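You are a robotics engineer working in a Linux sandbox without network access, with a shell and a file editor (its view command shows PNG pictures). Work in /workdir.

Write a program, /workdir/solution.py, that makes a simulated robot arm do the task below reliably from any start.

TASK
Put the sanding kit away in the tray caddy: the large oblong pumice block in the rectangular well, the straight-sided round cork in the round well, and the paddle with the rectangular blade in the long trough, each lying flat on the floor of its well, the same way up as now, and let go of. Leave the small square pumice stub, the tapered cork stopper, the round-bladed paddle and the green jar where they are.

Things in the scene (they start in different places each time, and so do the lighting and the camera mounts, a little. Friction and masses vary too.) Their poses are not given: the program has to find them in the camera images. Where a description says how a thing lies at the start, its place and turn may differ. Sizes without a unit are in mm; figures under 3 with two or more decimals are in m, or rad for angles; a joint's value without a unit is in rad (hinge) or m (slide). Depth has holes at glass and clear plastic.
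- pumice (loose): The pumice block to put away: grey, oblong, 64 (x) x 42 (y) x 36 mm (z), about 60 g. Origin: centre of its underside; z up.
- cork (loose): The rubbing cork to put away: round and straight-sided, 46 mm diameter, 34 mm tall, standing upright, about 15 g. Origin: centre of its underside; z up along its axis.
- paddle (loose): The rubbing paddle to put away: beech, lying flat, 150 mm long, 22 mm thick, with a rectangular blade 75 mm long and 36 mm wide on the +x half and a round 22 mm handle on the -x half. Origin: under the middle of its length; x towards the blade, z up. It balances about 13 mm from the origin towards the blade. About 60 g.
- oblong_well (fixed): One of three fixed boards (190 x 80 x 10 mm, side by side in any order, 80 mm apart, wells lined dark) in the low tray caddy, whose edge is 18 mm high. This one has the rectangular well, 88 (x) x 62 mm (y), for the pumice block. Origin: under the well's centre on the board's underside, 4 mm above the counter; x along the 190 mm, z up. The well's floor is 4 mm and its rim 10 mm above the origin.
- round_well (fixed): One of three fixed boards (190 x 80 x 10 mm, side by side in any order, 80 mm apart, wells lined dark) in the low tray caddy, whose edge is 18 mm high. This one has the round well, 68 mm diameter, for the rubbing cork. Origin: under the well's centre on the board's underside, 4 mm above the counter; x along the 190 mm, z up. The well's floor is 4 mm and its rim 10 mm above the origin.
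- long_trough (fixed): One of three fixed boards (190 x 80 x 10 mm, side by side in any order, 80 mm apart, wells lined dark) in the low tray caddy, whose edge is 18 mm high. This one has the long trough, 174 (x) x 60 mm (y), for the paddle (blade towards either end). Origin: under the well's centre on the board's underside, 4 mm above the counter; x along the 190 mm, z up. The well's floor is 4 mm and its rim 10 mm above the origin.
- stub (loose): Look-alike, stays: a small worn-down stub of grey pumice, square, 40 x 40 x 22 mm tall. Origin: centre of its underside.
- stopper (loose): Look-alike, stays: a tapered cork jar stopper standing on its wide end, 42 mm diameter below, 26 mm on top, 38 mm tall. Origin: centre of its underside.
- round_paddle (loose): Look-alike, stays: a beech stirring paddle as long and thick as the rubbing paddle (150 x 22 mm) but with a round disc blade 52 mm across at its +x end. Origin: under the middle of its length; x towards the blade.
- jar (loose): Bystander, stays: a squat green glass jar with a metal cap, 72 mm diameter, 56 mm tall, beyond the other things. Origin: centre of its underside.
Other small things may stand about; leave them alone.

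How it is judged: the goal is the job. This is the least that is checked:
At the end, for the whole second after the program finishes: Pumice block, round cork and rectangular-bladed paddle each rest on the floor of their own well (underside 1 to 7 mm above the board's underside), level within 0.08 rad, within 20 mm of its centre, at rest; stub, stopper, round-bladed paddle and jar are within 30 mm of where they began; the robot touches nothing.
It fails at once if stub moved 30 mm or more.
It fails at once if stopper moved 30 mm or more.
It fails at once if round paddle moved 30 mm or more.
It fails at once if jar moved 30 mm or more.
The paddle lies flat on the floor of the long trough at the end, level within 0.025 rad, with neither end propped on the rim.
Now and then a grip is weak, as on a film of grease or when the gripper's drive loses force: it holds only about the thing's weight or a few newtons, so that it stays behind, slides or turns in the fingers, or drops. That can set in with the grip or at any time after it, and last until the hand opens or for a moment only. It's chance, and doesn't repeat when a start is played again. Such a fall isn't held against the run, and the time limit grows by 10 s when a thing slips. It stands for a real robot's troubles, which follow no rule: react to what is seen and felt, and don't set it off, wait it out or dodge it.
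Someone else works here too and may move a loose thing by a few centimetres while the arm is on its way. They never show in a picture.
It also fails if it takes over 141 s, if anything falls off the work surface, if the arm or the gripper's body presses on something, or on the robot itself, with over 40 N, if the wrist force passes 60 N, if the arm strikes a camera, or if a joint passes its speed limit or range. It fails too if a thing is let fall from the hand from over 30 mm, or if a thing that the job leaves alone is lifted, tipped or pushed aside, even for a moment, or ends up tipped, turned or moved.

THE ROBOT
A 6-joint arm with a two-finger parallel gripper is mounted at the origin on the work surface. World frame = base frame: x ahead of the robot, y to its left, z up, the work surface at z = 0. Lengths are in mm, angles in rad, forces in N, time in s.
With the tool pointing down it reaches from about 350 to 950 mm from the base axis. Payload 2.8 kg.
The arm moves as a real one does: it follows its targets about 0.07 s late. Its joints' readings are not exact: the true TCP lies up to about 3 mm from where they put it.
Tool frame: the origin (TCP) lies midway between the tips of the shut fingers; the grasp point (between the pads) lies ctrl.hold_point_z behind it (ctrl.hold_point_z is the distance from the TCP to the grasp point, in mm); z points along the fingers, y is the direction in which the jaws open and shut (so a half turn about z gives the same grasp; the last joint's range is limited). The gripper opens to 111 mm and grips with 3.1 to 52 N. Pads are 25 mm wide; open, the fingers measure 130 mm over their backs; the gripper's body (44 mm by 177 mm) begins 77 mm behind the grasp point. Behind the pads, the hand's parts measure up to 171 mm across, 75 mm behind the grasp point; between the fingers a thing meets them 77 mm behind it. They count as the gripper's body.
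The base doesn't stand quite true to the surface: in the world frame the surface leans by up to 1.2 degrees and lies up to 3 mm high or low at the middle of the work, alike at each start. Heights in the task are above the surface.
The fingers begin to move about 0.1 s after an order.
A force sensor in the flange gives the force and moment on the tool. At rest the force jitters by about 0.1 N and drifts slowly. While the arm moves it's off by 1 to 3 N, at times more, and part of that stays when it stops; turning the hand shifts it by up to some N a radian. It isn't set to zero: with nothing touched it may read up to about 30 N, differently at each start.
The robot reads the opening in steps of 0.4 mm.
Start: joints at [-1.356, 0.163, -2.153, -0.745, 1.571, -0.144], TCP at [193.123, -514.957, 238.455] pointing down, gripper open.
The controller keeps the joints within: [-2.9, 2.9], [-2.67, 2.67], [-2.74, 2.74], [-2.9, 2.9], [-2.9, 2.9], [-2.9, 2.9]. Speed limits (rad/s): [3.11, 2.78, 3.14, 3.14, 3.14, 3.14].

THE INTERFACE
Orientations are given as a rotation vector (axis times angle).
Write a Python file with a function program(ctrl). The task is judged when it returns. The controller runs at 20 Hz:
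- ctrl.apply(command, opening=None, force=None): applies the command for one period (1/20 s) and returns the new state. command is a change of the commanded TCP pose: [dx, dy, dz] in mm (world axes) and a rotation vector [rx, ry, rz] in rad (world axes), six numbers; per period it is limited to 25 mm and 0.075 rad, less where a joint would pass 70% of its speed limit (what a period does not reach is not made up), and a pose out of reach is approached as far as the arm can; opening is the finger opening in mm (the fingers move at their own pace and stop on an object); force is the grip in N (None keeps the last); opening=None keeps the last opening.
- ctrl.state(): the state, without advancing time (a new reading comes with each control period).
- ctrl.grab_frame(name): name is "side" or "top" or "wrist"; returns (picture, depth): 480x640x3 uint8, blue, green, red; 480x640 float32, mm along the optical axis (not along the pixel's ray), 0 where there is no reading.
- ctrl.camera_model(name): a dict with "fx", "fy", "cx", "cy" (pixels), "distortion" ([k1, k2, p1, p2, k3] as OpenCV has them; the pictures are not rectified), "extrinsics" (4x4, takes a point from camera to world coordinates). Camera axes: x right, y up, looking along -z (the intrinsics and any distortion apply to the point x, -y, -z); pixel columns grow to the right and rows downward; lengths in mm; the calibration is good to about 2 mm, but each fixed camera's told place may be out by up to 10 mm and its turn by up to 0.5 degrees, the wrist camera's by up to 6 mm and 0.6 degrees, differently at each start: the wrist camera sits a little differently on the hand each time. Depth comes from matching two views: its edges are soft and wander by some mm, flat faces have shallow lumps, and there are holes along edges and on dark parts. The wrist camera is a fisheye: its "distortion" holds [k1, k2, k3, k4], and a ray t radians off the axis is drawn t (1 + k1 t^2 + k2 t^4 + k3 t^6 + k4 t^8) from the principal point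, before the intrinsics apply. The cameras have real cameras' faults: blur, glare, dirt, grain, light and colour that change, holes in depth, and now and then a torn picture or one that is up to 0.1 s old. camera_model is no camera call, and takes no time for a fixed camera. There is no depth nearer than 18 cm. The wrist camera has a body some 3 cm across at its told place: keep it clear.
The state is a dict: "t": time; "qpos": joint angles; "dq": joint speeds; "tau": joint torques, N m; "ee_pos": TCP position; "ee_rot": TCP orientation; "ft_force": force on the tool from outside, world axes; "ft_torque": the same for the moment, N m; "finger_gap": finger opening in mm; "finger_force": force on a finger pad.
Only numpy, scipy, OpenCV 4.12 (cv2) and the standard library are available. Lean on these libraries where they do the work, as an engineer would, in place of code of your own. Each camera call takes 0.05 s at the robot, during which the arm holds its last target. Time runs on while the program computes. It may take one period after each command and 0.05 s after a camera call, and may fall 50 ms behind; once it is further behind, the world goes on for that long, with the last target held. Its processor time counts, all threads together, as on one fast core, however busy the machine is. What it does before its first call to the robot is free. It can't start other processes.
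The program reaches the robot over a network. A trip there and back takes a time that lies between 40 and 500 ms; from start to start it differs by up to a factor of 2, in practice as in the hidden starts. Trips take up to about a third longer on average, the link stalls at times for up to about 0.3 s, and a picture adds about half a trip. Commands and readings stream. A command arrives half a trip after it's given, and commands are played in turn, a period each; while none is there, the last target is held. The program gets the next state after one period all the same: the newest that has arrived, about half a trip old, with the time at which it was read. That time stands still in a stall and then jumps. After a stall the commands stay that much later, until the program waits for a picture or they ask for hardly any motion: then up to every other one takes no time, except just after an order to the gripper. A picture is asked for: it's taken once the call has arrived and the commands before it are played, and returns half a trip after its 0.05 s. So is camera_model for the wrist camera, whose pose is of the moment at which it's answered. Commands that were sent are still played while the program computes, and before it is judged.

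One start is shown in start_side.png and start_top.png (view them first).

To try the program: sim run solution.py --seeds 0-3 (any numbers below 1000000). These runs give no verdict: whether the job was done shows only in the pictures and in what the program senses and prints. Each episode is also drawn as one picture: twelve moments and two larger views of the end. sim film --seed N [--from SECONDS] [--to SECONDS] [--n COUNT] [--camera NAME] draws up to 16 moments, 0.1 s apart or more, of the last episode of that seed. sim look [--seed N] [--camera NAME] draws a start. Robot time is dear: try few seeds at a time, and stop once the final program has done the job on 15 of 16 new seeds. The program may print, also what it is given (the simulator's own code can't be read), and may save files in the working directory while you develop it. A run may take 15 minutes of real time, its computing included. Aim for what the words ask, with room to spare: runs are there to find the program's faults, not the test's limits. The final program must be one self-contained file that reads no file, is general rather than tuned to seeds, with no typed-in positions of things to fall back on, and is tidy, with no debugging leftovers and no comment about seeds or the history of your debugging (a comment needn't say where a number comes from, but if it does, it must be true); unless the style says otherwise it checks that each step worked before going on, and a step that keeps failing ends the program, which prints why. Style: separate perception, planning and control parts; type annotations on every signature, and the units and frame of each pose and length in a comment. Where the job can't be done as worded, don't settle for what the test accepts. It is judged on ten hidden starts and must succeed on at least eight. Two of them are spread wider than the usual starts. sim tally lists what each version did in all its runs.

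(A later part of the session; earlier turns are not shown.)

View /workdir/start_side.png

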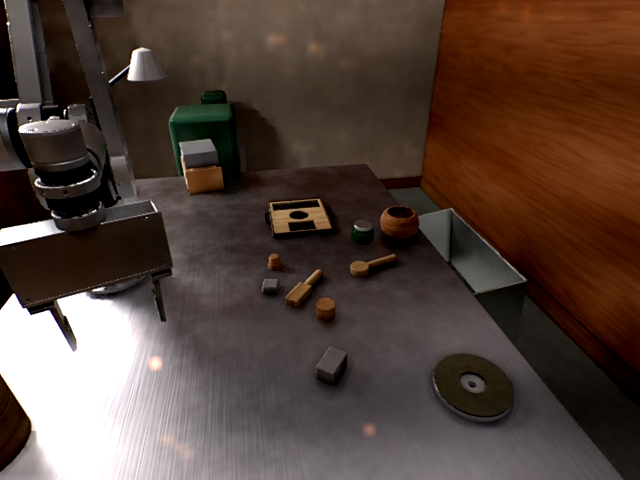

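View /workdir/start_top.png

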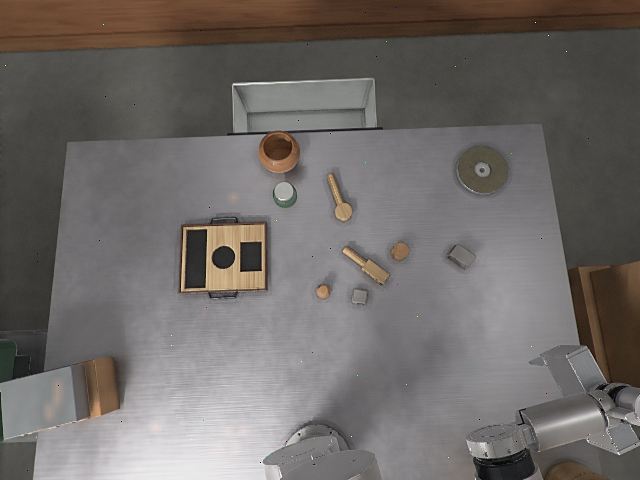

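```bash
cd /workdir; cat > solution.py <<'E'
"""Put the pumice block, the cork and the paddle away in their wells of the tray caddy.

The top camera gives a first map. The wrist camera is then calibrated on the caddy (two
opposite views and one light touch) and measures each thing just before it is picked and
again after it is put down. Whatever is not seated in its well is picked again.

Lengths are in mm, angles in rad, forces in N, times in s. Frames:
  world  the robot's base frame; xy, z and yaw are in it unless a comment says otherwise
  tool   origin at the TCP, z along the fingers, y along the jaws' travel
  own    a thing's or the caddy's own frame, as in the task's description
A "height" is measured up from the work surface, which leans a little in the world frame.
A "pose" is (x, y, yaw) of a thing, or (x, y, z, yaw) of the TCP with the tool pointing down.
"""
from __future__ import annotations

import itertools
from dataclasses import dataclass, field
from typing import Any, Callable, Iterator

import cv2
import numpy as np
from scipy.optimize import least_squares
from scipy.spatial.transform import Rotation
from scipy.special import expit

Array = np.ndarray
State = dict[str, Any]


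class TaskError(Exception):
    """A step failed in a way that trying again will not mend."""


# ----------------------------------------------------------------------------------------
# Geometry of the things and the caddy
# ----------------------------------------------------------------------------------------

def to_own(xy: Array, pose: Array) -> Array:
    """World points (..., 2) mm -> the frame at pose (x, y mm, yaw rad; world)."""
    c, s = np.cos(pose[2]), np.sin(pose[2])
    return (xy - pose[:2]) @ np.array([[c, -s], [s, c]])


def to_world(xy: Array, pose: Array) -> Array:
    """Points (..., 2) mm in the frame at pose (x, y mm, yaw rad; world) -> world."""
    c, s = np.cos(pose[2]), np.sin(pose[2])
    return np.asarray(xy) @ np.array([[c, s], [-s, c]]) + pose[:2]


@dataclass(frozen=True)
class Patch:
    """A rectangle or a disc on the x axis of its owner's frame; mm."""
    length: float
    width: float
    x: float = 0.0
    round: bool = False

    def distance(self, xy: Array) -> Array:
        """Signed distance (mm, negative inside) of points (..., 2) mm, owner's frame."""
        x, y = np.abs(xy[..., 0] - self.x), np.abs(xy[..., 1])
        if self.round:
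            return np.hypot(x, y) - self.width / 2
        x, y = x - self.length / 2, y - self.width / 2
        return np.hypot(np.maximum(x, 0), np.maximum(y, 0)) + np.minimum(np.maximum(x, y), 0)


@dataclass(frozen=True)
class Shape:
    """A loose thing seen from above: the outline of its top (own frame) and its size; mm."""
    patches: tuple[Patch, ...]
    length: float
    tall: float

    def distance(self, xy: Array) -> Array:
        """Signed distance (mm, negative inside) of points (..., 2) mm, own frame."""
        return np.min([patch.distance(xy) for patch in self.patches], axis=0)


SHAPES = {
    "pumice": Shape((Patch(64, 42),), 64, 36),
    "cork": Shape((Patch(46, 46, round=True),), 46, 34),
    "paddle": Shape((Patch(75, 36, 37.5), Patch(150, 20)), 150, 22),
    "stub": Shape((Patch(40, 40),), 40, 22),
    "stopper": Shape((Patch(29, 29, round=True),), 29, 38),
    "round paddle": Shape((Patch(52, 52, 49, round=True), Patch(130, 20, -10)), 150, 22),
}
WELLS = {  # by the thing that belongs there; mm, the well's own frame
    "pumice": Patch(88, 62),
    "cork": Patch(68, 68, round=True),
    "paddle": Patch(174, 60),
}
BOARD_PITCH = 80.0                                       # mm, along the caddy's y
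FLOOR_HEIGHT, BOARD_HEIGHT, EDGE_HEIGHT = 8.0, 14.0, 18.0  # mm
CADDY_INSIDE, CADDY_OUTSIDE = Patch(190, 240), Patch(202, 252)  # mm, the caddy's frame
CADDY_HANDLES = Patch(250, 90)                           # mm, the caddy's frame; spans both


@dataclass(frozen=True)
class Caddy:
    pose: Array             # (x, y) mm, yaw rad; world; x along the boards
    order: tuple[str, ...]  # the wells from the caddy's -y to its +y

    def well_pose(self, name: str) -> Array:
        """(x, y) mm and yaw rad of a well's centre; world."""
        y = (self.order.index(name) - 1) * BOARD_PITCH
        return np.append(to_world(np.array([0.0, y]), self.pose), self.pose[2])

    def heights(self, xy: Array, softness: float) -> Array:
        """Height (mm) at world points (..., 2) mm, with edges blurred over softness mm."""
        own = to_own(xy, self.pose)
        height = EDGE_HEIGHT * expit(-CADDY_OUTSIDE.distance(own) / softness)
        height -= (EDGE_HEIGHT - BOARD_HEIGHT) * expit(-CADDY_INSIDE.distance(own) / softness)
        for index, name in enumerate(self.order):
            inside = -WELLS[name].distance(own - [0.0, (index - 1) * BOARD_PITCH])
            height -= (BOARD_HEIGHT - FLOOR_HEIGHT) * expit(inside / softness)
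        return height

    def distance(self, xy: Array) -> Array:
        """Signed distance (mm) of world points (..., 2) mm from the caddy and its handles."""
        own = to_own(xy, self.pose)
        return np.minimum(CADDY_OUTSIDE.distance(own), CADDY_HANDLES.distance(own))

    def points(self) -> Array:
        """Points (n, 3) of the caddy's top: world x, y and height, mm."""
        own = np.mgrid[-125:126:2.5, -125:126:2.5].reshape(2, -1).T
        xy = to_world(own, self.pose)
        height = np.where(CADDY_OUTSIDE.distance(own) < 0, self.heights(xy, 0.1), EDGE_HEIGHT)
        return np.c_[xy, height][self.distance(xy) <= 0]


@dataclass(frozen=True)
class Plane:
    """level + slope . xy, in mm, over world xy."""
    slope: Array
    level: float

    def at(self, xy: Array) -> Array:
        """The plane's value (mm) at world points (..., 2) mm."""
        return np.asarray(xy) @ self.slope + self.level

    def normal(self) -> Array:
        """Upward unit normal; world."""
        normal = np.append(-self.slope, 1.0)
        return normal / np.linalg.norm(normal)


# ----------------------------------------------------------------------------------------
# Perception
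# ----------------------------------------------------------------------------------------

CELL = 2.0  # mm, side of a cell of the height maps
GRID = np.moveaxis(np.mgrid[230:960:CELL, -560:560:CELL], 0, -1)  # cell centres; mm, world
NEAREST_DEPTH = 186.0  # mm; nearer readings are the fingers
SURE_MISFIT = 0.2      # share of a thing's outline area by which a sure match may differ


class Camera:
    """Turns depth pictures into points."""

    def __init__(self, model: dict[str, Any], on_wrist: bool) -> None:
        matrix = np.array([[model["fx"], 0, model["cx"]], [0, model["fy"], model["cy"]], [0, 0, 1]])
        pixels = np.mgrid[:480, :640][::-1].reshape(2, -1).T.reshape(-1, 1, 2).astype(np.float32)
        undistort = cv2.fisheye.undistortPoints if on_wrist else cv2.undistortPoints
        flat = undistort(np.ascontiguousarray(pixels), matrix, np.asarray(model["distortion"], float))
        flat = flat.reshape(480, 640, 2)
        self.rays = np.dstack([flat[..., 0], -flat[..., 1], -np.ones((480, 640))])  # camera frame
        self.on_wrist = on_wrist

    def points(self, depth: Array, placement: Array) -> Array:
        """World points (n, 3) mm from depth (mm) and the 4x4 camera-to-world placement (mm)."""
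        good = depth > NEAREST_DEPTH
        if self.on_wrist:  # depth is smeared along the outline of the hand
            hand = cv2.morphologyEx((~good).astype(np.uint8), cv2.MORPH_OPEN, np.ones((21, 21)))
            good &= cv2.dilate(hand, np.ones((19, 19))) == 0
        return (self.rays[good] * depth[good, None]) @ placement[:3, :3].T + placement[:3, 3]


def fit_plane(xy: Array, values: Array, bands: tuple[float, ...], keep: Array) -> Plane:
    """Plane through values (mm) over xy (mm, world), refitted within each band (mm) in turn."""
    design = np.c_[xy, np.ones(len(xy))]
    for band in bands:
        solution = np.linalg.lstsq(design[keep], values[keep], rcond=None)[0]
        near = np.abs(design @ solution - values) < band
        keep = near if near.sum() >= 3 else keep
    return Plane(solution[:2], float(solution[2]))


def fit_surface(points: Array) -> Plane:
    """World z of the work surface: the plane with most points (n, 3) mm on it and few below."""
    on_map = np.all((points[:, :2] > GRID[0, 0]) & (points[:, :2] < GRID[-1, -1]), axis=1)
    points = points[on_map & (np.abs(points[:, 2]) < 45)]
    if len(points) < 5000:
        raise TaskError("the camera does not see the work surface")
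    rng = np.random.default_rng(0)
    points = points[rng.integers(len(points), size=5000)]
    design = np.c_[points[:, :2], np.ones(len(points))]
    triples = rng.integers(len(points), size=(200, 3))
    guesses = (np.linalg.pinv(design[triples]) @ points[triples, 2, None])[..., 0]
    above = points[:, 2] - guesses @ design.T
    best = np.argmax((np.abs(above) < 2.5).sum(axis=1) - 3 * (above < -5).sum(axis=1))
    return fit_plane(points[:, :2], points[:, 2], (3.5, 3.0, 3.0), np.abs(above[best]) < 2.5)


def cell_of(xy: Array) -> tuple[Array, Array]:
    """Map indices of world points (n, 2) mm, held within the map."""
    index = np.rint((xy - GRID[0, 0]) / CELL).astype(int)
    return index[:, 0].clip(0, GRID.shape[0] - 1), index[:, 1].clip(0, GRID.shape[1] - 1)


class View:
    """One depth picture as a map of heights (mm) over GRID."""

    def __init__(self, points: Array, blur: float) -> None:
        """points: (n, 3) mm, world; blur: mm, the smoothing of the map."""
        self.surface = fit_surface(points)
        height = points[:, 2] - self.surface.at(points[:, :2])
        keep = np.all((points[:, :2] > GRID[0, 0]) & (points[:, :2] < GRID[-1, -1]), axis=1)
        keep &= (height > -15) & (height < 170)
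        shape = GRID.shape[:2]
        cells = np.ravel_multi_index(cell_of(points[keep, :2]), shape)
        count, total = (
            cv2.GaussianBlur(np.bincount(cells, weights, shape[0] * shape[1]).reshape(shape),
                             (0, 0), blur / CELL)
            for weights in (np.ones(len(cells)), height[keep]))
        self.seen = count > 0.08
        self.height = np.where(self.seen, total / np.maximum(count, 0.08), 0.0)


def search_caddy(view: View, yaws: Array) -> Array:
    """Rough pose (mm, rad; world) of the caddy, by matching its outline at the given yaws."""
    step = 3
    seen = view.seen[::step, ::step].astype(np.float32)
    height = view.height[::step, ::step].astype(np.float32)
    raised = seen * np.where((height > 5) & (height < 24), 1, -1).astype(np.float32)
    window = np.moveaxis(np.mgrid[-31:32, -31:32], 0, -1) * step * CELL
    best_score, best_pose = -np.inf, np.zeros(3)
    for yaw in yaws:
        distance = CADDY_OUTSIDE.distance(to_own(window, np.array([0.0, 0.0, yaw])))
        template = np.select([distance < 0, distance < 20], [1, -1], 0).astype(np.float32)
        scores = cv2.filter2D(raised, -1, template, borderType=cv2.BORDER_CONSTANT)
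        row, column = np.unravel_index(np.argmax(scores), scores.shape)
        if scores[row, column] > best_score:
            best_score = scores[row, column]
            best_pose = np.append(GRID[row * step, column * step], yaw)
    return best_pose


def fit_caddy(view: View, yaws: Array) -> tuple[Caddy, float]:
    """The caddy, sought at the given yaws (rad, world), and the fit's mean error (mm)."""
    rough = search_caddy(view, yaws)
    seen, grid = view.seen[::2, ::2], GRID[::2, ::2]
    near = seen & (CADDY_OUTSIDE.distance(to_own(grid, rough)) < 12)
    xy, height = grid[near], view.height[::2, ::2][near]
    if len(xy) < 1500:
        raise TaskError("the caddy is not in view")

    def errors(pose: Array, order: tuple[str, ...]) -> Array:
        """Model minus map, mm, for the caddy at pose (mm, rad; world)."""
        return Caddy(pose, order).heights(xy, 1.5) - height

    order = min(itertools.permutations(WELLS), key=lambda o: np.abs(errors(rough, o)).sum())
    fit = least_squares(errors, rough, args=(order,), loss="soft_l1", x_scale=[1, 1, 0.01],
                        ftol=1e-4, max_nfev=25)
    return Caddy(fit.x, order), float(np.abs(fit.fun).mean())


@dataclass
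class Thing:
    """Something that stands on the surface or on the caddy."""
    points: Array    # (n, 3) world x, y and height, mm
    top: Plane       # height of its top face, mm
    surface: Plane   # world z of the work surface as seen beside it, mm
    name: str = ""   # key of SHAPES; empty if it matches none
    misfit: float = np.inf
    pose: Array = field(default_factory=lambda: np.zeros(3))  # mm, rad; world

    def core(self) -> Array:
        """Those of its points (n, 3) mm that lie well inside its outline."""
        return self.points[SHAPES[self.name].distance(to_own(self.points[:, :2], self.pose)) < -6]


def fit_outline(shape: Shape, xy: Array, filled: Array) -> tuple[Array, float]:
    """Pose (mm, rad; world) and misfit of a shape on cells xy (mm, world) filled 0 to 1."""
    face = xy[filled > 0.5].astype(np.float32)
    centre, sides, degrees = cv2.minAreaRect(face)
    yaw = np.radians(degrees) + (np.pi / 2 if sides[1] > sides[0] else 0.0)

    def errors(pose: Array) -> Array:
        """Model minus map for the shape at pose (mm, rad; world)."""
        return expit(-shape.distance(to_own(xy, pose))) - filled

    turns = (0.0, np.pi) if len(shape.patches) > 1 else (0.0,)
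    fit = min((least_squares(errors, [*centre, yaw + turn], x_scale=[1, 1, 0.02], ftol=1e-3,
                             max_nfev=20) for turn in turns), key=lambda f: f.cost)
    return fit.x, float(np.abs(fit.fun).sum() / filled.sum())


def identify(view: View, blob: Array, around: Array, caddy: Caddy) -> Thing:
    """Name and locate the thing on the cells blob; around masks them and their surroundings."""
    xy, height = GRID[blob], view.height[blob]
    level = np.percentile(height, 75)
    top = fit_plane(xy, height, (3.0, 2.5, 2.0, 2.0), height > level - 5)
    if np.linalg.norm(top.slope) > 0.5:
        top = Plane(np.zeros(2), level)
    thing = Thing(np.c_[xy, height], top, view.surface)
    near_xy = GRID[around]
    filled = np.clip((view.height[around] - top.at(near_xy) + 9) / 5, 0, 1)
    face = near_xy[filled > 0.5]
    if len(face) < 40:
        return thing
    length = max(cv2.minAreaRect(face.astype(np.float32))[1])
    highest_support = EDGE_HEIGHT if caddy.distance(xy).min() < 0 else 0.0
    for name, shape in SHAPES.items():
        support = top.at(face.mean(axis=0)) - shape.tall
        if -6 < support < highest_support + 5 and 0.7 < length / shape.length < 1.25:
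            pose, misfit = fit_outline(shape, near_xy, filled)
            if misfit < min(thing.misfit, 2 * SURE_MISFIT):
                thing.name, thing.pose, thing.misfit = name, pose, misfit
    if thing.name and len(core := thing.core()) > 10:
        thing.top = fit_plane(core[:, :2], core[:, 2], (3.0, 3.0), np.ones(len(core), bool))
    return thing


def find_things(view: View, caddy: Caddy) -> list[Thing]:
    """Everything in the view that stands out of the surface or the caddy."""
    raised = view.height > 10
    xy = GRID[raised]
    raised[raised] = (caddy.distance(xy) > 5) | (view.height[raised] > EDGE_HEIGHT + 4)
    raised = cv2.morphologyEx(raised.astype(np.uint8), cv2.MORPH_OPEN, np.ones((3, 3)))
    count, labels, stats, _ = cv2.connectedComponentsWithStats(raised, connectivity=4)
    things = []
    for label in range(1, count):
        if stats[label, cv2.CC_STAT_AREA] * CELL ** 2 < 200:
            continue
        blob = labels == label
        around = cv2.dilate(blob.astype(np.uint8), np.ones((9, 9))) > 0
        around &= view.seen & (blob | (labels == 0))
        things.append(identify(view, blob, around, caddy))
    return things


def is_seated(thing: Thing, caddy: Caddy) -> bool:
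    """Whether the thing lies flat on the floor of its own well."""
    offset = np.linalg.norm(thing.pose[:2] - caddy.well_pose(thing.name)[:2])
    underside = thing.top.at(thing.core()[:, :2]) - SHAPES[thing.name].tall
    return bool(offset < 15 and np.abs(underside - FLOOR_HEIGHT).max() < 3)


class Scene:
    """What is known of the things, kept up to date from each view."""

    def __init__(self, caddy: Caddy, surface: Plane, things: list[Thing]) -> None:
        self.caddy = caddy
        self.surface = surface  # world z of the work surface, mm
        self.things = things

    def update(self, view: View) -> list[Thing]:
        """Replace what the view covers with what it shows, and return the latter."""
        fresh = find_things(view, self.caddy)
        sure = {thing.name for thing in fresh if thing.misfit < SURE_MISFIT}
        self.things = fresh + [
            thing for thing in self.things
            if thing.name not in sure and view.seen[cell_of(thing.points[:, :2])].mean() < 0.7]
        return fresh

    def remove(self, thing: Thing) -> None:
        self.things = [other for other in self.things if other is not thing]

    def obstacles(self, but: Thing | None = None) -> Array:
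        """Points (n, 3) of all things but one: world x, y and height, mm."""
        return np.vstack([np.empty((0, 3))] + [t.points for t in self.things if t is not but])


def best_match(things: list[Thing], name: str, worst_misfit: float = np.inf) -> Thing | None:
    matches = [thing for thing in things if thing.name == name and thing.misfit < worst_misfit]
    return min(matches, key=lambda thing: thing.misfit, default=None)


# ----------------------------------------------------------------------------------------
# Planning
# ----------------------------------------------------------------------------------------

FULL_OPENING = 111.0     # mm
PAD_WIDTH = 25.0         # mm, along the tool's x
FINGER_THICKNESS = 10.0  # mm, along the tool's y
HAND = Patch(60, 185)    # mm, tool frame: the gripper's body, with a margin
HAND_ABOVE_TIPS = 78.0   # mm, with a margin
REACH = (400.0, 900.0)   # mm from the base axis, for the TCP on its way
SHOULDER_OFFSET = 80.0   # mm, of the arm's plane from the base axis
WRIST_TURN = 2.4         # rad, the part of the last joint's range that is used
LOOK_ABOVE = 45.0        # mm from a thing's top up to the TCP for a close look
CARRY_HEIGHT = 50.0      # mm, of a carried thing's underside


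@dataclass(frozen=True)
class Hold:
    """A way to hold a thing."""
    x: float        # mm, own frame: where the TCP is along the thing
    yaw: float      # rad, of the tool in the thing's own frame
    width: float    # mm between the pads
    tip: float      # mm from the thing's underside up to the fingertips
    penalty: float  # mm of clearance that this hold must gain to be preferred


HOLDS = {
    "pumice": [Hold(0, 0, 42, 13, 0), Hold(0, np.pi / 2, 64, 13, 3),
               Hold(12, 0, 42, 13, 4), Hold(-12, 0, 42, 13, 4)],
    "cork": [Hold(0, yaw, 46, 12, 0) for yaw in np.arange(12) * np.pi / 12],
    "paddle": [Hold(14, 0, 36, 10, 0), Hold(24, 0, 36, 10, 6), Hold(36, 0, 36, 10, 8)],
}


@dataclass(frozen=True)
class Grasp:
    hold: Hold
    pose: Array       # TCP (x, y, z) mm and yaw rad; world
    underside: float  # world z of the thing's underside below the TCP, mm
    opening: float    # mm between the pads on the way down
    clearance: float  # mm, the least room on either side of a finger


def neutral_yaw(xy: Array) -> float:
    """Tool yaw (rad, world) that centres the last joint with the TCP at xy (mm, world)."""
    return float(np.arctan2(xy[1], xy[0]) - np.arcsin(SHOULDER_OFFSET / np.hypot(*xy[:2])))


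def nearest_yaw(yaw: float, period: float, xy: Array, wanted: float) -> float:
    """yaw + k period, nearest to wanted, that the wrist reaches at xy (rad, mm; world)."""
    options = yaw + period * np.arange(-12, 13)
    options = options[np.abs(options - neutral_yaw(xy)) < WRIST_TURN]
    return float(options[np.argmin(np.abs(options - wanted))])


def plan_grasp(thing: Thing, scene: Scene, wanted_yaw: float) -> Grasp:
    """The grasp that leaves the fingers most room, with its yaw near wanted_yaw (rad, world)."""
    obstacles = np.vstack([scene.obstacles(but=thing), scene.caddy.points()])
    obstacles = obstacles[np.linalg.norm(obstacles[:, :2] - thing.pose[:2], axis=1) < 150]
    best_score, best = -np.inf, None
    for hold, higher in itertools.product(HOLDS[thing.name], (0.0, 4.0)):
        xy = to_world(np.array([hold.x, 0.0]), thing.pose)
        yaw = nearest_yaw(thing.pose[2] + hold.yaw, np.pi, xy, wanted_yaw)
        underside = float(thing.top.at(xy)) - SHAPES[thing.name].tall
        if scene.caddy.distance(thing.points[:, :2]).min() > 0:
            underside = 0.0
        tips = underside + hold.tip + higher
        in_tool = to_own(obstacles[:, :2], np.append(xy, yaw))
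        hand_room = HAND.distance(in_tool[obstacles[:, 2] > tips + HAND_ABOVE_TIPS])
        in_the_way = in_tool[obstacles[:, 2] > tips - 2.5]
        for margin in (16.0, 12.0, 9.0, 6.0, 4.0):
            opening = hold.width + 2 * margin
            room = Patch(PAD_WIDTH, opening + 2 * FINGER_THICKNESS).distance(in_the_way)
            clearance = min(room.min(initial=margin), hand_room.min(initial=margin))
            score = (min(clearance, 4.0) * 3 + min(clearance, 10.0) + clearance / 10
                     - hold.penalty - 1.5 * higher - abs(yaw - wanted_yaw))
            if score > best_score:
                z = float(thing.surface.at(xy))
                best_score = score
                best = Grasp(hold, np.array([*xy, z + tips, yaw]), z + underside, opening, clearance)
    return best


def plan_release(name: str, grasp: Grasp, tip: float, scene: Scene) -> Array:
    """TCP pose (mm, rad; world) that seats a thing held tip mm above its underside."""
    well = scene.caddy.well_pose(name)
    turn = 0.0 if name == "cork" else grasp.hold.yaw
    carried_yaw = grasp.pose[3] - neutral_yaw(grasp.pose) + neutral_yaw(well)
    yaw = nearest_yaw(well[2] + turn, np.pi, well, carried_yaw)
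    return np.array([*well[:2], 0.0, yaw])


def arc(start: Array, goal: Array, bulge: float, shares: Array) -> Array:
    """World points (n, 2) mm at shares (0 to 1) of a way round the base, bulge mm outwards."""
    ends = np.array([start[:2], goal[:2]])
    radii, bearings = np.hypot(*ends.T), np.arctan2(ends[:, 1], ends[:, 0])
    radius = np.interp(shares, [0, 1], radii) + bulge * np.sin(np.pi * shares)
    radius = radius.clip(min(REACH[0], *radii), max(REACH[1], *radii))
    bearing = np.interp(shares, [0, 1], bearings)
    return radius[:, None] * np.c_[np.cos(bearing), np.sin(bearing)]


def plan_route(start: Array, goal: Array, radius: float, scene: Scene) -> tuple[float, float]:
    """Bulge (mm) of the arc from start to goal (mm, world) that passes over least, and the
    height (mm) of the tallest thing within radius (mm) of it."""
    obstacles = scene.obstacles()[::5]
    routes = []
    for bulge in np.arange(-160.0, 161.0, 40.0):
        way = arc(start, goal, bulge, np.linspace(0, 1, 30))
        distance = np.linalg.norm(obstacles[:, None, :2] - way, axis=2)
        tallest = obstacles[distance.min(axis=1) < radius + 25, 2].max(initial=0.0)
        steps = np.linalg.norm(np.diff(way, axis=0), axis=1)
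        passed_over = steps[distance.min(axis=0, initial=np.inf)[1:] < radius].sum()
        routes.append((steps.sum() + 4 * passed_over + 20 * max(tallest - 40, 0), bulge, tallest))
    return min(routes)[1:]


def search_spots(around: Array) -> Iterator[Array]:
    """World xy (mm) from which to look for a lost thing, beginning at around (mm, world)."""
    yield around[:2]
    spots = [radius * np.array([np.cos(bearing), np.sin(bearing)])
             for radius in (480.0, 680.0) for bearing in (-0.45, 0.0, 0.45)]
    yield from sorted(spots, key=lambda spot: np.linalg.norm(spot - around[:2]))


# ----------------------------------------------------------------------------------------
# Control
# ----------------------------------------------------------------------------------------

PERIOD = 0.05                                                   # s
TRAVEL_SPEED, CARRY_SPEED, VERTICAL_SPEED = 420.0, 260.0, 130.0  # mm/s, peak
TURN_SPEED = 1.3                                                # rad/s, peak
ACCELERATION = 900.0                                            # mm/s^2, peak
GRIP = 14.0                                                     # N


class Arm:
    """Smooth moves of the TCP with the tool square to the work surface."""

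    def __init__(self, ctrl: Any) -> None:
        self.ctrl = ctrl
        self.lean = Rotation.identity()  # turns the world's z into the surface's normal
        self.position = np.zeros(3)      # commanded TCP position; mm, world
        self.rotation = Rotation.identity()  # commanded TCP orientation; world
        self.adopt_reading()
        self.yaw = float(np.arctan2(*self.rotation.as_matrix()[1::-1, 0]))  # rad, world

    @property
    def state(self) -> State:
        return self.ctrl.state()

    @property
    def pose(self) -> Array:
        """Commanded TCP pose; mm, rad; world."""
        return np.append(self.position, self.yaw)

    def tool_frame(self) -> Array:
        """Measured 4x4 tool-to-world transform; mm."""
        frame = np.eye(4)
        frame[:3, :3] = Rotation.from_rotvec(self.state["ee_rot"]).as_matrix()
        frame[:3, 3] = self.state["ee_pos"]
        return frame

    def adopt_reading(self) -> None:
        """Take the measured pose of the resting arm for the commanded one."""
        self.position = np.array(self.state["ee_pos"], float)
        self.rotation = Rotation.from_rotvec(self.state["ee_rot"])

    def orientation(self, yaw: float) -> Rotation:
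        """World orientation of the tool pointing at the surface with the given yaw (rad)."""
        return self.lean * Rotation.from_euler("xz", [np.pi, yaw])

    def step(self, position: Array, rotation: Rotation) -> State:
        """Command a TCP position (mm) and orientation, both world, for one period."""
        turn = (rotation * self.rotation.inv()).as_rotvec()
        state = self.ctrl.apply(np.concatenate([position - self.position, turn]))
        self.position, self.rotation = position, rotation
        return state

    def catch_up(self) -> State:
        """Wait until all commands are played: the wrist camera's model comes only after them."""
        self.ctrl.camera_model("wrist")
        return self.state

    def settle(self) -> None:
        """Wait until the arm has come to rest."""
        self.catch_up()
        for _ in range(20):
            if np.abs(self.ctrl.apply(np.zeros(6))["dq"]).max() < 0.02:
                return

    def move(self, goal: Array, speed: float, bulge: float = 0.0,
             stop: Callable[[State], bool] | None = None) -> bool:
        """Stream a move to goal (mm, rad; world) at a peak speed (mm/s), along an arc that
        bulges by bulge (mm). False if stop cut it short."""
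        start = self.pose
        way = arc(start, goal, bulge, np.linspace(0, 1, 20))
        length = np.hypot(np.linalg.norm(np.diff(way, axis=0), axis=1).sum(), goal[2] - start[2])
        duration = max(np.pi / 2 * length / speed, np.pi / 2 * abs(goal[3] - start[3]) / TURN_SPEED,
                       np.pi * np.sqrt(length / 2 / ACCELERATION), 4 * PERIOD)
        shares = (1 - np.cos(np.linspace(0, np.pi, int(np.ceil(duration / PERIOD)) + 1)[1:])) / 2
        askew = (self.rotation * self.orientation(self.yaw).inv()).as_rotvec()
        for share, xy in zip(shares, arc(start, goal, bulge, shares)):
            z, self.yaw = start[2:] + share * (goal[2:] - start[2:])
            rotation = Rotation.from_rotvec((1 - share) * askew) * self.orientation(self.yaw)
            state = self.step(np.append(xy, z), rotation)
            if stop is not None and stop(state):
                return False
        return True

    def move_vertically(self, z: float, speed: float = VERTICAL_SPEED,
                        stop: Callable[[State], bool] | None = None) -> bool:
        """Move the TCP to world z (mm) at a peak speed (mm/s). False if stop cut it short."""
        return self.move(np.array([*self.position[:2], z, self.yaw]), speed, stop=stop)

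    def arrive(self, goal: Array) -> None:
        """Come to rest at goal (mm, rad; world), making up what the last move fell short by."""
        for _ in range(3):
            self.settle()
            turned = (Rotation.from_rotvec(self.state["ee_rot"]) * self.rotation.inv()).magnitude()
            if np.linalg.norm(self.state["ee_pos"] - goal[:3]) < 3 and turned < 0.015:
                return
            self.adopt_reading()
            self.move(goal, VERTICAL_SPEED)
        raise TaskError(f"the arm does not reach {np.round(goal[:3])}")

    def pushed_up_by(self, force: float) -> Callable[[State], bool]:
        """A test for the upward force on the tool having grown by force (N) from now."""
        before = self.state["ft_force"][2]
        return lambda state: state["ft_force"][2] - before > force

    def touch_down(self, lowest: float) -> float:
        """Feel down, no lower than world z lowest (mm); return the world z (mm) of the contact.

        The arm is stiff and the link slow, so each small step is felt before the next is sent.
        """
        touching = self.pushed_up_by(3.5)
        while self.position[2] > lowest:
            for _ in range(3):
                self.step(self.position - [0, 0, 0.17], self.rotation)
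            if touching(state := self.catch_up()):
                self.move_vertically(self.position[2] + 10)
                return float(state["ee_pos"][2])
        raise TaskError("felt nothing where the caddy's board should be")

    def order_fingers(self, opening: float) -> None:
        """Send the fingers to an opening (mm) without waiting for them."""
        self.ctrl.apply(np.zeros(6), opening, GRIP)

    def set_fingers(self, opening: float) -> State:
        """Send the fingers to an opening (mm) and wait until they get there or are stopped."""
        self.order_fingers(opening)
        ordered = self.catch_up()["t"]
        gap, still_since = self.state["finger_gap"], ordered + 0.2
        for _ in range(60):
            state = self.ctrl.apply(np.zeros(6))
            if abs(state["finger_gap"] - gap) > 0.5:
                gap, still_since = state["finger_gap"], state["t"]
            if abs(gap - opening) < 1.5 or state["t"] - still_since > 0.2:
                break
        return self.state


# ----------------------------------------------------------------------------------------
# The task
# ----------------------------------------------------------------------------------------

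TIME_LIMIT = 141.0    # s
TIME_PER_TRY = 18.0   # s that must be left for a pick to be begun
TRIES = 5             # per thing
SURVEY_HEIGHT = 190.0  # mm, of the TCP for a view of the whole caddy


class Job:
    """Runs the steps of the task and checks each."""

    def __init__(self, ctrl: Any) -> None:
        self.ctrl = ctrl
        self.arm = Arm(ctrl)
        model = ctrl.camera_model("wrist")
        self.wrist = Camera(model, on_wrist=True)
        # 4x4 camera-to-tool transform, mm
        self.mount = np.linalg.inv(self.arm.tool_frame()) @ np.asarray(model["extrinsics"])
        self.scene = self.survey_from_top()

    def say(self, message: str) -> None:
        print(f"[{self.arm.state['t']:5.1f} s] {message}")

    def survey_from_top(self) -> Scene:
        """A first map, good to a centimetre or two."""
        model = self.ctrl.camera_model("top")
        camera, placement = Camera(model, on_wrist=False), np.asarray(model["extrinsics"])
        points = [camera.points(self.ctrl.grab_frame("top")[1], placement) for _ in range(2)]
        view = View(np.vstack(points), blur=2.5)
        caddy, _ = fit_caddy(view, np.radians(np.arange(-90, 90, 6)))
        return Scene(caddy, view.surface, find_things(view, caddy))

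    def snap(self) -> tuple[Array, Array]:
        """Wrist depth (mm) and the tool-to-world transform (mm), with the arm at rest."""
        return self.ctrl.grab_frame("wrist")[1], self.arm.tool_frame()

    def view_of(self, depth: Array, tool: Array) -> View:
        """Height map of wrist depth (mm) taken at the tool-to-world transform tool (mm)."""
        return View(self.wrist.points(depth, tool @ self.mount), blur=1.2)

    def above(self, xy: Array, height: float, yaw: float) -> Array:
        """TCP pose at height (mm) over the surface at xy (mm) with yaw (rad); world."""
        return np.array([*xy[:2], self.scene.surface.at(xy[:2]) + height, yaw])

    def travel(self, xy: Array, height: float, yaw: float) -> None:
        """Bring the open hand to rest at height (mm) over xy (mm) with yaw (rad); world."""
        arm = self.arm
        way = arc(arm.pose, xy, 0.0, np.linspace(0, 1, 30))
        obstacles = self.scene.obstacles()[::5]
        distance = np.linalg.norm(obstacles[:, None, :2] - way, axis=2)
        on_the_way = obstacles[distance.min(axis=1) < 105, 2].max(initial=EDGE_HEIGHT) + 25
        at_the_end = obstacles[distance[:, -1] < 85, 2].max(initial=EDGE_HEIGHT) + 15
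        clear = self.above(arm.pose, on_the_way, arm.yaw)
        if arm.position[2] < clear[2]:
            arm.move(clear, VERTICAL_SPEED)
        arm.order_fingers(FULL_OPENING)
        arm.move(self.above(xy, max(height, on_the_way), yaw), TRAVEL_SPEED)
        goal = self.above(xy, max(height, at_the_end), yaw)
        if goal[2] < arm.position[2] - 1:
            arm.move(goal, VERTICAL_SPEED)
        arm.arrive(goal)

    def look(self) -> list[Thing]:
        """The things that the wrist camera sees now."""
        return self.scene.update(self.view_of(*self.snap()))

    def calibrate_on_caddy(self) -> None:
        """Find the caddy, the surface's lean and the wrist camera's sideways errors.

        Seen from two hand yaws half a turn apart, an error of the camera's mount changes sign
        while the caddy and the surface do not.
        """
        rough = self.scene.caddy.pose
        first = nearest_yaw(rough[2], np.pi / 2, rough, neutral_yaw(rough) - np.pi / 2)
        shots = []
        for yaw in (first, first + np.pi):
            self.travel(rough, SURVEY_HEIGHT, yaw)
            shots.append(self.snap())
        tool = shots[0][1][:3, :3]
        normals = [fit_surface(self.wrist.points(depth, frame @ self.mount)).normal()
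                   for depth, frame in shots]
        normal = np.mean(normals, axis=0)
        tilt = Rotation.from_rotvec(tool.T @ np.cross(normals[0], normal))
        self.mount[:3, :3] = tilt.as_matrix() @ self.mount[:3, :3]

        views = [self.view_of(*shot) for shot in shots]
        yaws = rough[2] + np.radians([-4, -2, 0, 2, 4])
        (one, error_one), (other, error_other) = (fit_caddy(view, yaws) for view in views)
        shift = (other.pose[:2] - one.pose[:2]) / 2
        if one.order != other.order or max(error_one, error_other) > 1.5 or np.hypot(*shift) > 15:
            self.mount[:3, :3] = tilt.inv().as_matrix() @ self.mount[:3, :3]
            raise TaskError("the two views of the caddy do not agree")
        self.mount[:3, 3] += tool.T @ np.append(shift, 0.0)
        caddy = Caddy((one.pose + other.pose) / 2, one.order)
        slope = -normal[:2] / normal[2]
        z = np.mean([view.surface.at(caddy.pose[:2]) for view in views])
        self.scene.caddy = caddy
        self.scene.surface = Plane(slope, z - slope @ caddy.pose[:2])
        self.arm.lean = Rotation.from_rotvec(np.cross([0.0, 0.0, 1.0], normal))
        for shot in shots:
            self.scene.update(self.view_of(*shot))
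        self.say(f"caddy at {np.round(caddy.pose, 2)}, wells {caddy.order}, "
                 f"camera shifted by {np.round(shift, 1)} mm, fit {error_one:.2f} {error_other:.2f}")

    def calibrate_height(self) -> None:
        """Touch the bare board beside the round well to learn the camera's error in height."""
        arm, scene = self.arm, self.scene
        spots = to_world(np.array([[63.0, 0.0], [-63.0, 0.0]]), scene.caddy.well_pose("cork"))
        spot = max(spots, key=np.linalg.norm)
        self.travel(spot, 80.0, neutral_yaw(spot))
        view = self.view_of(*self.snap())
        if view.height[np.linalg.norm(GRID - spot, axis=2) < 22].max() > EDGE_HEIGHT + 4:
            raise TaskError("something lies on the caddy's board")
        seen = float(view.surface.at(spot)) + BOARD_HEIGHT
        arm.order_fingers(0.0)
        arm.move_vertically(seen + 10, 90.0)
        arm.set_fingers(0.0)
        arm.arrive(arm.pose)
        felt = arm.touch_down(seen - 12)
        self.mount[2, 3] -= felt - seen
        slope = scene.surface.slope
        scene.surface = Plane(slope, felt - BOARD_HEIGHT - slope @ spot)
        self.say(f"board felt {felt - seen:+.1f} mm from where it was seen")

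    def search(self, name: str) -> Thing:
        """Look about from higher up for a thing whose place is not known."""
        for spot in search_spots(self.arm.position):
            self.travel(spot, SURVEY_HEIGHT, neutral_yaw(spot))
            if (thing := best_match(self.look(), name)) is not None:
                return thing
        raise TaskError(f"cannot find the {name} lying the right way up")

    def approach(self, name: str) -> tuple[Thing, Grasp]:
        """Hover over a thing until a fresh look shows it right under the fingers."""
        for _ in range(6):
            thing = best_match(self.scene.things, name) or self.search(name)
            wanted = self.arm.yaw - neutral_yaw(self.arm.pose) + neutral_yaw(thing.pose)
            grasp = plan_grasp(thing, self.scene, wanted)
            self.travel(grasp.pose, thing.top.at(thing.pose[:2]) + LOOK_ABOVE, grasp.pose[3])
            self.scene.remove(thing)
            if (thing := best_match(self.look(), name, SURE_MISFIT)) is None:
                self.say(f"the {name} is not where it was expected")
                continue
            grasp = plan_grasp(thing, self.scene, self.arm.yaw)
            off = grasp.pose - self.arm.pose
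            if np.hypot(*off[:2]) < 20 and abs(off[3]) < 0.3:
                return thing, grasp
        raise TaskError(f"cannot get a sure look at the {name}")

    def pick(self, thing: Thing, grasp: Grasp) -> bool:
        """Go down and grip. False, with the hand open, if that did not give a sound hold."""
        arm = self.arm
        if grasp.clearance < 1.5:
            raise TaskError(f"no room for the fingers round the {thing.name}")
        hover = arm.position[2]
        blocked = arm.pushed_up_by(8.0)
        arm.order_fingers(grasp.opening)
        arm.move(np.array([*grasp.pose[:2], hover - 15, grasp.pose[3]]), VERTICAL_SPEED)
        if arm.move(grasp.pose, 90.0, stop=blocked):
            arm.settle()
            state = arm.set_fingers(0.0)
            if abs(state["finger_gap"] - grasp.hold.width) < 4 and state["finger_force"] > GRIP / 2:
                return True
            self.say(f"poor grip on the {thing.name}: {state['finger_gap']:.1f} mm, "
                     f"{state['finger_force']:.1f} N")
            arm.set_fingers(grasp.opening)
        else:
            self.say(f"the fingers met something on the way down to the {thing.name}")
        arm.move_vertically(hover)
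        return False

    def put_away(self, thing: Thing, grasp: Grasp) -> bool:
        """Carry the gripped thing to its well and let go of it there. False if it was lost."""
        arm, scene = self.arm, self.scene
        gap = arm.state["finger_gap"]
        tip = arm.state["ee_pos"][2] - grasp.underside
        release = plan_release(thing, grasp, tip, scene)
        scene.remove(thing)
        radius = max(SHAPES[thing.name].length / 2 + abs(grasp.hold.x), 45.0)
        bulge, tallest = plan_route(grasp.pose, release, radius, scene)
        height = max(CARRY_HEIGHT, tallest + 12) + tip

        def lost(state: State) -> bool:
            return state["finger_gap"] < gap / 2

        over_well = self.above(release, height, release[3])
        if (arm.move(self.above(arm.pose, height, arm.yaw), VERTICAL_SPEED, stop=lost)
                and arm.move(over_well, CARRY_SPEED, bulge, stop=lost)):
            arm.arrive(over_well)
            if not lost(arm.state):
                self.set_down(release, gap)
                return True
        self.say(f"the {thing.name} slipped out of the fingers")
        return False

    def set_down(self, release: Array, gap: float) -> None:
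        """Lower the thing, held at gap (mm), to the TCP pose release (mm, world) and let go."""
        arm = self.arm
        start = arm.position[2]
        arm.move_vertically(release[2] + 10, 90.0, stop=arm.pushed_up_by(10.0))
        arm.settle()
        to_go = arm.state["ee_pos"][2] - release[2]
        arm.move_vertically(arm.position[2] - to_go - 0.5, 16.0, stop=arm.pushed_up_by(5.0))
        arm.settle()
        arm.set_fingers(gap + 12)
        arm.move_vertically(start)

    def check_well(self, name: str) -> bool:
        """Whether a fresh look shows the thing seated in its well."""
        well = self.scene.caddy.well_pose(name)
        self.travel(well, 110.0, self.arm.yaw)
        thing = best_match(self.look(), name, SURE_MISFIT)
        return thing is not None and is_seated(thing, self.scene.caddy)

    def stow(self, name: str) -> None:
        """Pick and place a thing until it is seen to be seated."""
        for _ in range(TRIES):
            if self.arm.state["t"] > TIME_LIMIT - TIME_PER_TRY:
                raise TaskError(f"no time left for the {name}")
            thing, grasp = self.approach(name)
            if is_seated(thing, self.scene.caddy) or (
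                    self.pick(thing, grasp) and self.put_away(thing, grasp) and self.check_well(name)):
                self.say(f"the {name} is seated in its well")
                return
        raise TaskError(f"the {name} is not in its well after {TRIES} tries")

    def unseated(self) -> list[str]:
        """The things that a view of the whole caddy does not show seated."""
        caddy = self.scene.caddy
        self.travel(caddy.pose, SURVEY_HEIGHT,
                    nearest_yaw(caddy.pose[2], np.pi, caddy.pose, self.arm.yaw))
        things = self.look()
        return [name for name in WELLS
                if (thing := best_match(things, name)) is None or not is_seated(thing, caddy)]

    def run(self) -> None:
        self.calibrate_on_caddy()
        self.calibrate_height()
        for name in ("paddle", "pumice", "cork"):
            self.stow(name)
        for name in self.unseated():
            self.say(f"taking a closer look at the {name}")
            self.stow(name)
        self.say("done: all three things are in their wells")


def program(ctrl: Any) -> None:
    try:
        Job(ctrl).run()
    except TaskError as error:
        print(f"giving up: {error}")
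E
python3 - <<'E'
s=open('/workdir/solution.py').read()
a=s.index('def plan_release'); b=s.index('def arc(')
s=s[:a]+'''def plan_release(thing: Thing, grasp: Grasp, tip: float, scene: Scene) -> Array:
    """TCP pose (mm, rad; world) that seats a thing held tip mm above its underside."""
    well = scene.caddy.well_pose(thing.name)
    # The cork may lie any way round; its jaws open along the board, away from its neighbours.
    held_yaw = np.pi / 2 if thing.name == "cork" else grasp.pose[3] - thing.pose[2]
    carried_yaw = grasp.pose[3] - neutral_yaw(grasp.pose) + neutral_yaw(well)
    yaw = nearest_yaw(well[2] + held_yaw, np.pi, well, carried_yaw)
    xy = to_world(np.array([grasp.hold.x, 0.0]), np.append(well[:2], yaw - held_yaw))
    return np.array([*xy, scene.surface.at(xy) + FLOOR_HEIGHT + tip, yaw])


'''+s[b:]
open('/workdir/solution.py','w').write(s)
E
cat > off.py <<'E'
import pickle,glob,time,numpy as np,cv2
from solution import *
np.set_printoptions(precision=2,suppress=True)
for f in sorted(glob.glob('data/[pq]*.pkl')):
    print(f);cad=None
    for n,m,im,d,s in pickle.load(open(f,'rb')):
        if n=='side':continue
        t=time.process_time();cam=Camera(m,n=='wrist');t1=time.process_time()
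        v=View(cam.points(d,m['extrinsics']),2.5 if n=='top' else 1.2);t2=time.process_time()
        if n=='top' or s['ee_pos'][1]>200:
            cad,e=fit_caddy(v,np.radians(np.arange(-90,90,6)));print('  caddy',cad,e)
            if n!='top' and s['ee_pos'][2]<175 and f.startswith('data/q'):
                o=to_own(GRID,cad.pose)
                for ax,sel in((0,(abs(o[...,1])>55)&(abs(o[...,1])<100)),(0,abs(o[...,1])<30),(1,(abs(o[...,0])>55)&(abs(o[...,0])<85))):
                    b=range(88,136,3) if ax==0 else range(112,136,2)
                    print('   ',[(k,round(float(v.height[sel&v.seen&(abs(abs(o[...,ax])-k)<1)].mean()),1)) for k in b])
        t3=time.process_time();th=find_things(v,cad);t4=time.process_time()
        print(n,s['ee_pos'],v.surface,np.diff([t,t1,t2,t3,t4]))
        for x in th: print('     ',x.name or '-',x.pose if x.name else x.points[:,:2].mean(0),round(x.misfit,3),x.top.at(x.points[:,:2].mean(0)).round(1),x.top.slope,len(x.points))
E
OMP_NUM_THREADS=1 python3 off.py
```

```text
data/probe18422.pkl
  caddy Caddy(pose=array([463.12, 229.57,  -0.2 ]), order=('pumice', 'cork', 'paddle')) 1.9169115868476094
top [ 193.04 -514.53  237.83] Plane(slope=array([0.02, 0.  ]), level=-7.050018523377823) [0.04 0.07 0.06 0.09]
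      - [255.73 548.93] inf 66.0 [0. 0.] 300
      pumice [ 435.64 -137.62    2.96] 0.244 35.4 [-0.04 -0.01] 843
      cork [ 469.4  -306.79  -32.93] 0.25 34.1 [-0.01 -0.03] 591
      stub [ 467.03 -397.61    1.56] 0.262 20.8 [-0.05  0.05] 413
      paddle [529.63   4.61   2.88] 0.313 22.6 [-0.07 -0.08] 1034
      - [ 491.06 -203.77] inf 34.0 [-0.11  0.12] 266
      round paddle [ 626.09 -245.93    3.58] 0.209 20.8 [ 0.04 -0.07] 1065
      - [ 799.26 -516.03] inf 18.4 [0.01 0.03] 3181
      - [776.79   4.95] inf 54.3 [-0.04 -0.01] 933
      - [872.2   85.38] inf 66.5 [-0.11 -0.03] 2927
      - [ 859.51 -120.1 ] inf 23.2 [ 0.04 -0.03] 1404
      stopper [917.83  40.04 426.93] 0.284 35.2 [0. 0.] 70
wrist [ 193.04 -514.53  237.84] Plane(slope=array([0.03, 0.01]), level=-5.428753351541242) [0.02 0.04 0.   0.01]
      cork [ 464.64 -298.37   35.04] 0.145 33.4 [-0.   -0.04] 646
      stub [ 462.06 -393.31    1.62] 0.171 21.9 [-0.03 -0.02] 458
wrist [ 500.28 -199.98  250.47] Plane(slope=array([0.02, 0.01]), level=-4.029964397267034) [0.02 0.04 0.   0.05]
      - [337.   171.63] inf 15.1 [ 0.02 -0.01] 224
      pumice [ 422.43 -137.17    3.07] 0.118 35.8 [ 0.01 -0.  ] 885
      cork [ 459.17 -308.71   35.1 ] 0.146 33.9 [-0.  0.] 543
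      stub [ 459.56 -401.01    1.6 ] 0.151 21.8 [ 0.01 -0.  ] 436
      paddle [515.8    5.18   2.9 ] 0.127 21.5 [-0.01 -0.02] 1195
      stopper [ 482.52 -207.99   79.98] 0.197 38.0 [-0.02  0.01] 287
      round paddle [ 617.74 -247.55    3.59] 0.115 21.7 [-0.01  0.  ] 1093
      - [ 734.42 -529.87] inf 18.9 [ 0.01 -0.01] 492
wrist [550.03  -0.37 200.47] Plane(slope=array([0.02, 0.01]), level=-5.421419593018809) [0.02 0.04 0.   0.05]
      cork [ 459.22 -311.82   35.2 ] 0.121 33.4 [0.01 0.05] 622
      paddle [516.65   2.11   2.91] 0.112 21.6 [-0.01 -0.  ] 1111
      stopper [ 482.58 -209.68   32.88] 0.173 37.7 [0.02 0.  ] 363
      round paddle [ 618.39 -250.03    3.59] 0.124 21.5 [-0.01  0.01] 1197
  caddy Caddy(pose=array([449.17, 227.11,  -0.19]), order=('pumice', 'cork', 'paddle')) 0.9754871581686897
wrist [500.14 249.61 200.69] Plane(slope=array([0.02, 0.01]), level=-7.779396083990321) [0.02 0.04 0.06 0.01]
      - [ 410.48 -117.36] inf 19.0 [0. 0.] 50
      paddle [518.62   1.27   2.92] 0.121 21.3 [-0.    0.03] 1239
  caddy Caddy(pose=array([450.67, 225.56,  -0.19]), order=('pumice', 'cork', 'paddle')) 0.6713936552424169
wrist [500.55 249.72 122.1 ] Plane(slope=array([0.02, 0.01]), level=-8.049679452902845) [0.02 0.04 0.05 0.03]
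      paddle [518.98  -0.39   2.91] 0.13 21.4 [-0.    0.04] 1310
data/q18587.pkl
  caddy Caddy(pose=array([450.32, 260.9 ,   0.17]), order=('cork', 'paddle', 'pumice')) 1.9358637214516796
top [ 193.04 -514.53  237.83] Plane(slope=array([0.01, 0.01]), level=-8.812505454547946) [0.02 0.04 0.06 0.11]
      - [243.26 554.56] inf 56.6 [0. 0.] 68
      pumice [ 326.5  -336.3     1.07] 0.293 34.4 [-0.03  0.08] 867
      stopper [ 455.28 -106.59   -7.05] 0.378 36.4 [-0.14  0.02] 295
      - [468.46  22.4 ] inf 31.9 [-0.08 -0.23] 469
      stub [ 476.34 -248.66    2.13] 0.27 21.8 [0.11 0.02] 396
      round paddle [ 598.58 -294.43    3.42] 0.21 20.9 [-0.08  0.12] 1065
      paddle [ 688.83 -147.37    1.28] 0.165 22.1 [0.01 0.01] 1246
      - [697.65  18.68] inf 55.3 [-0.11 -0.05] 800
      - [ 788.62 -508.01] inf 20.4 [ 0.03 -0.  ] 3732
      - [816.82 175.12] inf 63.4 [-0.13 -0.04] 3328
      - [ 845.16 -105.62] inf 23.3 [-0.05  0.03] 1438
wrist [ 193.05 -514.53  237.84] Plane(slope=array([0.02, 0.01]), level=-7.437772109212477) [0.02 0.04 0.   0.01]
      stub [ 486.49 -252.84    0.45] 0.129 21.8 [-0.05 -0.03] 479
wrist [ 520.14 -150.11  250.43] Plane(slope=array([0.02, 0.01]), level=-7.454681669732353) [0.02 0.04 0.   0.07]
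      stopper [ 458.55 -116.4    49.59] 0.169 37.8 [-0.01 -0.01] 302
      cork [ 464.92   13.22 -141.26] 0.137 33.9 [-0.    0.01] 464
      stub [ 478.5  -259.65    0.47] 0.171 22.0 [ 0. -0.] 416
      round paddle [ 599.88 -303.69    3.42] 0.114 21.5 [-0.01  0.01] 1131
      paddle [ 692.53 -156.66    1.26] 0.116 21.5 [0.   0.01] 1111
      - [702.31  20.71] inf 55.7 [-0.   -0.01] 908
      - [ 754.93 -513.95] inf 18.7 [-0. -0.] 1123
      - [757.89 162.76] inf 33.9 [-0.01  0.16] 95
  caddy Caddy(pose=array([460.84, 249.06,   0.18]), order=('cork', 'paddle', 'pumice')) 0.7865890695397375
    [(88, 14.0), (91, 13.8), (94, 14.2), (97, 16.5), (100, 15.3), (103, 8.8), (106, 3.2), (109, 1.0), (112, 0.1), (115, -0.0), (118, 0.0), (121, -0.0), (124, -0.1), (127, -0.0), (130, -0.0), (133, -0.0)]
    [(88, 11.7), (91, 13.7), (94, 14.5), (97, 16.6), (100, 15.1), (103, 8.5), (106, 3.8), (109, 1.4), (112, 1.7), (115, 7.1), (118, 9.4), (121, 7.6), (124, 3.5), (127, 1.1), (130, 0.2), (133, 0.1)]
    [(112, 13.9), (114, 13.9), (116, 13.8), (118, 13.7), (120, 14.0), (122, 15.8), (124, 16.2), (126, 13.0), (128, 6.3), (130, 1.2), (132, 0.1), (134, 0.0)]
wrist [499.83 229.61 169.77] Plane(slope=array([0.02, 0.01]), level=-10.368060125181705) [0.02 0.04 0.07 0.  ]
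      - [773.56 151.26] inf 37.2 [-0.37 -0.13] 282
  caddy Caddy(pose=array([452.11, 248.48,   0.19]), order=('cork', 'paddle', 'pumice')) 0.9749697559246908
    [(88, 13.9), (91, 13.9), (94, 14.3), (97, 16.0), (100, 15.8), (103, 8.3), (106, 3.9), (109, 1.9), (112, 0.7), (115, 0.1), (118, 0.0), (121, -0.0), (124, -0.1), (127, -0.2), (130, -0.1), (133, 0.0)]
    [(88, 11.5), (91, 13.7), (94, 14.3), (97, 15.8), (100, 15.8), (103, 9.6), (106, 5.1), (109, 3.2), (112, 1.8), (115, 4.3), (118, 6.7), (121, 3.5), (124, 0.4), (127, -0.0), (130, -0.0), (133, -0.1)]
    [(112, 13.9), (114, 13.9), (116, 13.8), (118, 13.9), (120, 14.5), (122, 16.0), (124, 16.6), (126, 14.8), (128, 11.0), (130, 6.4), (132, 2.9), (134, 1.1)]
wrist [500.82 230.11 171.58] Plane(slope=array([0.01, 0.01]), level=-7.683051691673558) [0.02 0.04 0.08 0.02]
      cork [467.11   5.44  -7.9 ] 0.115 33.8 [-0.    0.01] 616
      stopper [ 459.25 -120.62   50.12] 0.208 37.9 [0.06 0.01] 205
      - [702.2   13.83] inf 55.8 [-0.01  0.01] 594
  caddy Caddy(pose=array([453.61, 242.73,   0.19]), order=('cork', 'paddle', 'pumice')) 1.0712045803811072
    [(88, 13.9), (91, 13.8), (94, 13.9), (97, 16.0), (100, 15.6), (103, 9.0), (106, 3.7), (109, 1.2), (112, 0.1), (115, -0.0), (118, -0.0), (121, -0.1), (124, -0.1), (127, -0.1), (130, 0.0), (133, 0.0)]
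    [(88, 11.4), (91, 13.6), (94, 13.9), (97, 15.9), (100, 16.3), (103, 10.4), (106, 4.4), (109, 1.6), (112, 1.5), (115, 7.0), (118, 9.8), (121, 8.0), (124, 3.2), (127, 0.8), (130, -0.0), (133, -0.0)]
    [(112, 13.9), (114, 14.0), (116, 13.9), (118, 13.9), (120, 14.4), (122, 15.9), (124, 16.6), (126, 15.0), (128, 11.2), (130, 7.1), (132, 3.7), (134, 1.9)]
wrist [499.76 229.36 170.43] Plane(slope=array([0.02, 0.  ]), level=-7.939520385586793) [0.02 0.04 0.07 0.  ]
      - [800.36 209.83] inf 43.0 [0. 0.] 205
wrist [388.39   0.18  83.03] Plane(slope=array([0.01, 0.01]), level=-8.376858395756448) [0.02 0.04 0.   0.01]
      stopper [ 460.96 -117.67   11.22] 0.146 38.0 [0.01 0.  ] 333
      cork [469.13  12.19  -7.96] 0.102 33.9 [-0.  0.] 510
```

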